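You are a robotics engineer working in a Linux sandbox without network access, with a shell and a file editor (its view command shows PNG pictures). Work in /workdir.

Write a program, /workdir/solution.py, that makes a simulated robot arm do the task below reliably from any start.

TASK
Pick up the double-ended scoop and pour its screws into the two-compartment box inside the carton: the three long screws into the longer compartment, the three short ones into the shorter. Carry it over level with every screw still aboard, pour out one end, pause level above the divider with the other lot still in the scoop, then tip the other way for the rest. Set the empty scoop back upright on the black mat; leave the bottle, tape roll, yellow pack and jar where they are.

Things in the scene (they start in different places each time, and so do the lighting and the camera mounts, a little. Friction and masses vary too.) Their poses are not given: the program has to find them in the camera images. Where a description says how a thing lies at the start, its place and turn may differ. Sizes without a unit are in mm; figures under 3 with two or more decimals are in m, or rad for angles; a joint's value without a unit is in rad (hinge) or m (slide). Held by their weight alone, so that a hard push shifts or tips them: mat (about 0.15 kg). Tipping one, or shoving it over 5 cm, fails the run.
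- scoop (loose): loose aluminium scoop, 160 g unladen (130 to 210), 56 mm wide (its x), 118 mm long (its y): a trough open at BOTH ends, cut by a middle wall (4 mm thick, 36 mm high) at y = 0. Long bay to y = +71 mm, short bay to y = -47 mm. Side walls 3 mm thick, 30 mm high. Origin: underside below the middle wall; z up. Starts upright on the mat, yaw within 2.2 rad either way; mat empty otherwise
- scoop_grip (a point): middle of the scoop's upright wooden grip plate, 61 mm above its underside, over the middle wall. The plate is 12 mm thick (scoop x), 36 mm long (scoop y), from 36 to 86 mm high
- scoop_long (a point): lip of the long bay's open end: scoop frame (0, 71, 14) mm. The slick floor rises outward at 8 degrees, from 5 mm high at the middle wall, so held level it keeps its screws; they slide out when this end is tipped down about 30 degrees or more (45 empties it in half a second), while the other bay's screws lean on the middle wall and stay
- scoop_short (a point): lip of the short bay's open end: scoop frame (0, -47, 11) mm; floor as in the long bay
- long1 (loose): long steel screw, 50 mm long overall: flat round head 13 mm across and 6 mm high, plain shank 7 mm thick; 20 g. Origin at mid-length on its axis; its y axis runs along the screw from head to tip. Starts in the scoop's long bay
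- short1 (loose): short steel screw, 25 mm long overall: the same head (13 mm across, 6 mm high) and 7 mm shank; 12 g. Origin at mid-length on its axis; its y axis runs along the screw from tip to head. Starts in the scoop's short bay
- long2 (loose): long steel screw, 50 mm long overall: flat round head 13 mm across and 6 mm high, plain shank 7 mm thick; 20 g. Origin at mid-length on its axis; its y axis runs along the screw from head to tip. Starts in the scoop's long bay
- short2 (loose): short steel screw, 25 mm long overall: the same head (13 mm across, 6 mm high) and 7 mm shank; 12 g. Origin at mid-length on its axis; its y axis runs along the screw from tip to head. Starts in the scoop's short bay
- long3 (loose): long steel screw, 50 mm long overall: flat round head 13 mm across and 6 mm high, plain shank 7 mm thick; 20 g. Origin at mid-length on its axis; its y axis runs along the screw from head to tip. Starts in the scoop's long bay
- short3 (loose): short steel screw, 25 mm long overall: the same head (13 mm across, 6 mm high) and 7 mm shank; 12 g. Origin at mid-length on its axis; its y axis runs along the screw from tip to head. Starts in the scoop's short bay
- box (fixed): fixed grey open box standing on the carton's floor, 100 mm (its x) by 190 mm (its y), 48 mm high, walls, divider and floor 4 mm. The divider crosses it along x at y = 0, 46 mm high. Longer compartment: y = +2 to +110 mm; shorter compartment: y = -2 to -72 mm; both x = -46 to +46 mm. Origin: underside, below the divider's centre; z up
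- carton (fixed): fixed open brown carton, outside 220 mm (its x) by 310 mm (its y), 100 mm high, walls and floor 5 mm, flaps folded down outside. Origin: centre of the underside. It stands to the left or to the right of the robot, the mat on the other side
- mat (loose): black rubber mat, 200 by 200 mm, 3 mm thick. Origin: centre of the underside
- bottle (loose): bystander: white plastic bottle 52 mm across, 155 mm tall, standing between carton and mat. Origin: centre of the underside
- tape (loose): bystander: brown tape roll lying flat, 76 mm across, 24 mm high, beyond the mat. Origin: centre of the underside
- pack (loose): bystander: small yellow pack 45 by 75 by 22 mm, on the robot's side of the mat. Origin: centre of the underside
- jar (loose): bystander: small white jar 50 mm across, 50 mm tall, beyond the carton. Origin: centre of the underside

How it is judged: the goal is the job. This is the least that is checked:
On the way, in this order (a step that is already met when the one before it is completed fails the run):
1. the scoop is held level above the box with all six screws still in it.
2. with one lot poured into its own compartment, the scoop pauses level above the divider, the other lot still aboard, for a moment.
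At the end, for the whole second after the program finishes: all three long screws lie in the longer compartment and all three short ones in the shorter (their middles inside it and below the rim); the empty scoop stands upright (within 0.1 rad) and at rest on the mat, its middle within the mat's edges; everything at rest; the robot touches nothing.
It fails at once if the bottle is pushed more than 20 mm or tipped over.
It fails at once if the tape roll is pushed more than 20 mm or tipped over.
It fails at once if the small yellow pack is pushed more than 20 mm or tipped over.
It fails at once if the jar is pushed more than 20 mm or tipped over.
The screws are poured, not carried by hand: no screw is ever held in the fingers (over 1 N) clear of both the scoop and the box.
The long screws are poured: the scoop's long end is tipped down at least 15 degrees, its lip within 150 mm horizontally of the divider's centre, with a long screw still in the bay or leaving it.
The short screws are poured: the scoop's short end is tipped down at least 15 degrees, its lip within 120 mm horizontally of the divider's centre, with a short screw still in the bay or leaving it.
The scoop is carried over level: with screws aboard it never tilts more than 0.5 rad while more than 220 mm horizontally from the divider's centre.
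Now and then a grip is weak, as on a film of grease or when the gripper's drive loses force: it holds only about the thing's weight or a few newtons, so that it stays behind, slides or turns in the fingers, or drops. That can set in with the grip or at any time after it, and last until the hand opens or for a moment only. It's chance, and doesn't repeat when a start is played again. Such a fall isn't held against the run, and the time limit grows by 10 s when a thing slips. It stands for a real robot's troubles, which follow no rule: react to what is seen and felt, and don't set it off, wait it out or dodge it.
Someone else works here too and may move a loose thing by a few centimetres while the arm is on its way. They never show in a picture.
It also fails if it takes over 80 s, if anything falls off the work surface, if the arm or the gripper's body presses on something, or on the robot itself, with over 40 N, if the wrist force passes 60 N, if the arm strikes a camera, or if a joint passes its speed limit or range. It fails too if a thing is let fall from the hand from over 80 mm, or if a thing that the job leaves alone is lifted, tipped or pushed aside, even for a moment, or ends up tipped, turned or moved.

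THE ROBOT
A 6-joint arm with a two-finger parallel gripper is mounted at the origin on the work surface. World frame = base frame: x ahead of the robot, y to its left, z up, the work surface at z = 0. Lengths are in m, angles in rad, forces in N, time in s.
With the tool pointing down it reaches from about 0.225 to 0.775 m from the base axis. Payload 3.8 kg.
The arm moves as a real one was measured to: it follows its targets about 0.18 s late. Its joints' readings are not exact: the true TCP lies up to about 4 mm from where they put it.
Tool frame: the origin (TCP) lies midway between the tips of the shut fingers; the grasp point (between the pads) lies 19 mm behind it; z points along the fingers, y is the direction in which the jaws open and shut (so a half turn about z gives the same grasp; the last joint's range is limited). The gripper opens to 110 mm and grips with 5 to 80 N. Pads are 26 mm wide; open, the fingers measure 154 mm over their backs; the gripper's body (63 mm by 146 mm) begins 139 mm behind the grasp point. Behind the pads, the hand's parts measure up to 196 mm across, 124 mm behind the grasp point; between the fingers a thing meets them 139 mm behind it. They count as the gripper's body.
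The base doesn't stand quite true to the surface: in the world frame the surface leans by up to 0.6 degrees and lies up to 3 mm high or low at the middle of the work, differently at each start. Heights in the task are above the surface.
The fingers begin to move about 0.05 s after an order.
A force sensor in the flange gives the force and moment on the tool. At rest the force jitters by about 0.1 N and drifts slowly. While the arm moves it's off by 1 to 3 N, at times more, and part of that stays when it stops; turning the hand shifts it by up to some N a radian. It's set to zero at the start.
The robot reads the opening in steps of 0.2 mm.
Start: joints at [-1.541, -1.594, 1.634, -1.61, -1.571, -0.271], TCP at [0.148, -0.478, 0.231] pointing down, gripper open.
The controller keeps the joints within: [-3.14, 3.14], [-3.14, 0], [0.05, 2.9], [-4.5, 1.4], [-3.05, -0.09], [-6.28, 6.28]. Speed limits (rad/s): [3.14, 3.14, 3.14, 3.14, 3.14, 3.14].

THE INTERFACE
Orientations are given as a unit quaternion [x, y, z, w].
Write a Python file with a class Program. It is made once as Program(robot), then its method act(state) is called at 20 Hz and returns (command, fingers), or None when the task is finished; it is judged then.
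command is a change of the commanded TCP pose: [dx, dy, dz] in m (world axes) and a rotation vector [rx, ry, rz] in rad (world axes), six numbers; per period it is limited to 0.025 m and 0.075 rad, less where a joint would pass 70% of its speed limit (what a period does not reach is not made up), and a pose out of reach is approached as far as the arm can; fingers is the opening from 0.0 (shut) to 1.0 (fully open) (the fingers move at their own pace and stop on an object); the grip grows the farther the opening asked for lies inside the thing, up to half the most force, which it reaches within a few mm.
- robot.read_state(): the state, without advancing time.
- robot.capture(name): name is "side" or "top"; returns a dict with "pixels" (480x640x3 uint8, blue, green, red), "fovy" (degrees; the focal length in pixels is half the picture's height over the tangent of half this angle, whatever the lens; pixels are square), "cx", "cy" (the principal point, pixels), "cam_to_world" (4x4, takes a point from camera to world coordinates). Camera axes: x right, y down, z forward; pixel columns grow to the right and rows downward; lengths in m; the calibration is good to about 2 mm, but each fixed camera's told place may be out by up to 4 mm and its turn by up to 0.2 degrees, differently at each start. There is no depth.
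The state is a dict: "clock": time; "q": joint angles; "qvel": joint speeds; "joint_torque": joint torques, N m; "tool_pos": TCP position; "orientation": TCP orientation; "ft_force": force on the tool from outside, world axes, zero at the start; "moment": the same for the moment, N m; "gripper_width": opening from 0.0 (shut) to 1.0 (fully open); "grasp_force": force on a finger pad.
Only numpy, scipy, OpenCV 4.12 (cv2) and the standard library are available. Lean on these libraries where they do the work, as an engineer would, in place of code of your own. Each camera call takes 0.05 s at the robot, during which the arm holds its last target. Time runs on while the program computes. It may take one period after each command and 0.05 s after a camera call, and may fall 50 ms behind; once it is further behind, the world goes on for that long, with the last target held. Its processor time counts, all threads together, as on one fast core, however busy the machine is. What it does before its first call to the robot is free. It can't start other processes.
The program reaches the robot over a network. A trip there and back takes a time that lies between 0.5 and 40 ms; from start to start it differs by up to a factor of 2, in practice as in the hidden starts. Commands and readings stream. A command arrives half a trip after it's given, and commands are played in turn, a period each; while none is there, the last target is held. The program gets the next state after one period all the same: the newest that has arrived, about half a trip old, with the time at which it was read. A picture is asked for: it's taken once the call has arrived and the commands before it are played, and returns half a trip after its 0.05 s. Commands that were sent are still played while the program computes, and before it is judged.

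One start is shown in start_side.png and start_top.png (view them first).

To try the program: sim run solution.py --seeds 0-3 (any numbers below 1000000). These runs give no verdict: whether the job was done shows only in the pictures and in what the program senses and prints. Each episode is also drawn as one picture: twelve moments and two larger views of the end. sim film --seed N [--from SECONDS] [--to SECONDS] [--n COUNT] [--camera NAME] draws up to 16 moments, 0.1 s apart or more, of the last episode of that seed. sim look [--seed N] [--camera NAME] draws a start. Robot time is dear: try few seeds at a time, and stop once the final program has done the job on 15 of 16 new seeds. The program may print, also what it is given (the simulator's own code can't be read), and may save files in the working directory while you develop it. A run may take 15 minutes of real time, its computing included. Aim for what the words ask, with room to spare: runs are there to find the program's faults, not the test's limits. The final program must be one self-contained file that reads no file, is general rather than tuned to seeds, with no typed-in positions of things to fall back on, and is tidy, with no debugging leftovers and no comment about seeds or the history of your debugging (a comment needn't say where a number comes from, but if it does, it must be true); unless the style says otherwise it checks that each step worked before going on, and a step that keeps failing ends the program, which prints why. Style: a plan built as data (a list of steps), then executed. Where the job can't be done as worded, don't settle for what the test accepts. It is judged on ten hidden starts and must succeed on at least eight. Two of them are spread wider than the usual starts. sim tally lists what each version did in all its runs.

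```bash
cd /workdir; ls -la; sim --help; sim run --help; nproc; python3 -V
```

View /workdir/start_side.png

View /workdir/start_top.png

```text
total 784
drwxr-xr-x  3 agent agent   4096 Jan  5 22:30 .
drwxr-xr-x 23 root  root    4096 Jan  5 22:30 ..
drwxr-xr-x  2 agent agent   4096 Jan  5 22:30 pics
-rw-r--r--  1 agent agent 386032 Jan  1  1970 start_side.png
-rw-r--r--  1 agent agent 398374 Jan  1  1970 start_top.png
usage: sim [-h] {run,look,film,tally} ...

positional arguments:
  {run,look,film,tally}

options:
  -h, --help            show this help message and exit
usage: sim run [-h] [--seeds SEEDS] [--film] program

positional arguments:
  program

options:
  -h, --help     show this help message and exit
  --seeds SEEDS
  --film
4
Python 3.13.15
```

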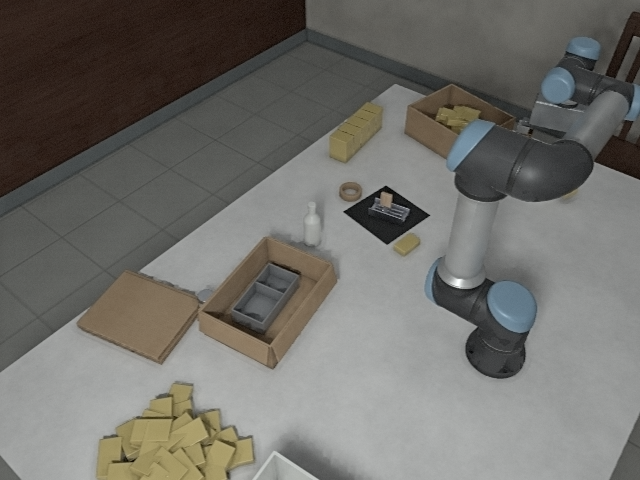

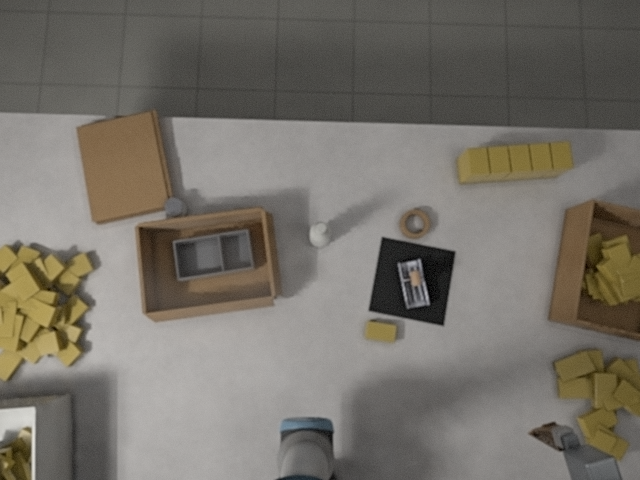

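```bash
cd /workdir; sim look --help; sim film --help; sim tally; for s in 1 2; do sim look --seed $s; done; ls -la pics; python3 -c "import scipy,cv2,numpy;print(scipy.__version__,cv2.__version__,numpy.__version__)"; pip list 2>/dev/null
```

```text
usage: sim look [-h] [--seed SEED] [--camera CAMERA]

options:
  -h, --help       show this help message and exit
  --seed SEED
  --camera CAMERA
usage: sim film [-h] [--seed SEED] [--from START] [--to STOP] [--n N]
                [--camera CAMERA]

options:
  -h, --help       show this help message and exit
  --seed SEED
  --from START
  --to STOP
  --n N
  --camera CAMERA
no runs yet
picture: /workdir/pics/look_1.png
picture: /workdir/pics/look_2.png
total 760
drwxr-xr-x 2 agent agent   4096 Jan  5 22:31 .
drwxr-xr-x 3 agent agent   4096 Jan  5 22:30 ..
-rw-r--r-- 1 agent agent 389979 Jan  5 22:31 look_1.png
-rw-r--r-- 1 agent agent 376084 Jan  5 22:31 look_2.png
1.16.1 4.12.0 2.3.5
```

```bash
cd /workdir; mkdir -p data; cat > probe.py <<'E'
import pickle, os, numpy as np
class Program:
    def __init__(s, robot):
        s.r=robot
    def act(s, st):
        d={'state':st,'top':[s.r.capture('top') for _ in range(3)],'side':[s.r.capture('side') for _ in range(3)]}
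        import hashlib,time
        n='%d'%time.time_ns()
        pickle.dump(d,open('/workdir/data/p_%s.pkl'%n,'wb'))
        print(n)
        return None
E
time sim run probe.py --seeds 0-3; ls data pics
```

```text
seed 0: ran (1.64 s)
  peaks (forces smoothed over 0.04 s; joint_speed as a share of its limit): {'wrist_N': 0.03, 'joint_speed': 0.0}
  printed:
    1799188281836007048
seed 1: ran (1.64 s)
  peaks (forces smoothed over 0.04 s; joint_speed as a share of its limit): {'wrist_N': 0.03, 'joint_speed': 0.0}
  printed:
    1799188281240102061
seed 2: ran (1.67 s)
  peaks (forces smoothed over 0.04 s; joint_speed as a share of its limit): {'wrist_N': 0.03, 'joint_speed': 0.0}
  printed:
    1799188281261545637
seed 3: ran (1.64 s)
  peaks (forces smoothed over 0.04 s; joint_speed as a share of its limit): {'wrist_N': 0.02, 'joint_speed': 0.0}
  printed:
    1799188281586835599
4 run
data:
p_1799188281240102061.pkl
p_1799188281261545637.pkl
p_1799188281586835599.pkl
p_1799188281836007048.pkl

pics:
look_1.png
look_2.png

real	0m4.376s
user	0m0.028s
sys	0m0.005s
```

```bash
cd /workdir; mv data/p_1799188281836007048.pkl data/s0.pkl; mv data/p_1799188281240102061.pkl data/s1.pkl; mv data/p_1799188281261545637.pkl data/s2.pkl; mv data/p_1799188281586835599.pkl data/s3.pkl
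sim run probe.py --seeds 4-19 > o.txt; python3 - <<'E'
import re,os,pickle,numpy as np,cv2
for s,n in re.findall(r'seed (\d+):.*?printed:\s+(\d+)',open('o.txt').read(),re.S): os.rename(f'data/p_{n}.pkl',f'data/s{s}.pkl')
np.set_printoptions(precision=4,suppress=True)
D=[pickle.load(open(f'data/s{i}.pkl','rb')) for i in range(20)]
print(D[0]['state'])
for d in D[:3]:
  for c in('top','side'): print({k:v for k,v in d[c][0].items() if k!='pixels'}); print(np.std(d[c][0]['pixels'].astype(float)-d[c][1]['pixels']))
for c in('top','side'):
  for k in range(2):
    ims=[d[c][0]['pixels'] for d in D[k*9:k*9+9]]
    cv2.imwrite(f'pics/m_{c}{k}.png',np.vstack([np.hstack(ims[i*3:i*3+3]) for i in range(3)]))
E
```

View /workdir/pics/m_top0.png

View /workdir/pics/m_top1.png

View /workdir/pics/m_side0.png

```text
{'clock': 0.0, 'q': array([-1.5413, -1.5943,  1.6338, -1.6103, -1.5708, -0.2714]), 'qvel': array([ 0.0012, -0.0006, -0.0025, -0.0006, -0.0018, -0.0002]), 'joint_torque': array([ -0.0576, -23.2121, -24.5579,  -2.8476,   0.0003,   0.0142]), 'tool_pos': array([ 0.1481, -0.4775,  0.2311]), 'orientation': array([ 0.5932,  0.8051,  0.    , -0.    ]), 'ft_force': array([0., 0., 0.]), 'moment': array([-0.    , -0.0006,  0.0003]), 'grasp_force': 0.0, 'gripper_width': 1.0009683257918554}
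{'fovy': 54.07175963126835, 'cx': 312.9717586248814, 'cy': 247.18594123862684, 'cam_to_world': array([[-0.0059, -0.9928,  0.12  ,  0.448 ],
       [-1.    ,  0.0063,  0.0027,  0.0037],
       [-0.0034, -0.1199, -0.9928,  1.2026],
       [ 0.    ,  0.    ,  0.    ,  1.    ]])}
2.87678960055908
{'fovy': 44.81926992978286, 'cx': 323.8703590255801, 'cy': 234.46382509410088, 'cam_to_world': array([[-0.7497, -0.4747,  0.4611, -0.2083],
       [-0.6617,  0.5287, -0.5317,  0.9227],
       [ 0.0086, -0.7037, -0.7104,  1.2892],
       [ 0.    ,  0.    ,  0.    ,  1.    ]])}
2.1270629390035403
{'fovy': 54.07175963126835, 'cx': 312.9717586248814, 'cy': 247.18594123862684, 'cam_to_world': array([[-0.0201, -0.9925,  0.1209,  0.4428],
       [-0.9998,  0.0201, -0.0012,  0.0208],
       [-0.0013, -0.1209, -0.9927,  1.2237],
       [ 0.    ,  0.    ,  0.    ,  1.    ]])}
3.175996536062686
{'fovy': 44.81926992978286, 'cx': 323.8703590255801, 'cy': 234.46382509410088, 'cam_to_world': array([[-0.7699, -0.4509,  0.4516, -0.1982],
       [-0.6381,  0.5541, -0.5346,  0.9451],
       [-0.0092, -0.6998, -0.7143,  1.3014],
       [ 0.    ,  0.    ,  0.    ,  1.    ]])}
2.5223082782030812
{'fovy': 54.07175963126835, 'cx': 312.9717586248814, 'cy': 247.18594123862684, 'cam_to_world': array([[ 0.0148, -0.992 ,  0.1255,  0.4402],
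       [-0.9997, -0.0172, -0.0182,  0.0296],
       [ 0.0202, -0.1252, -0.9919,  1.225 ],
       [ 0.    ,  0.    ,  0.    ,  1.    ]])}
3.4207291895729286
{'fovy': 44.81926992978286, 'cx': 323.8703590255801, 'cy': 234.46382509410088, 'cam_to_world': array([[-0.7545, -0.4651,  0.463 , -0.2156],
       [-0.6563,  0.5376, -0.5294,  0.938 ],
       [-0.0027, -0.7033, -0.7109,  1.3213],
       [ 0.    ,  0.    ,  0.    ,  1.    ]])}
2.0206186411619242
```

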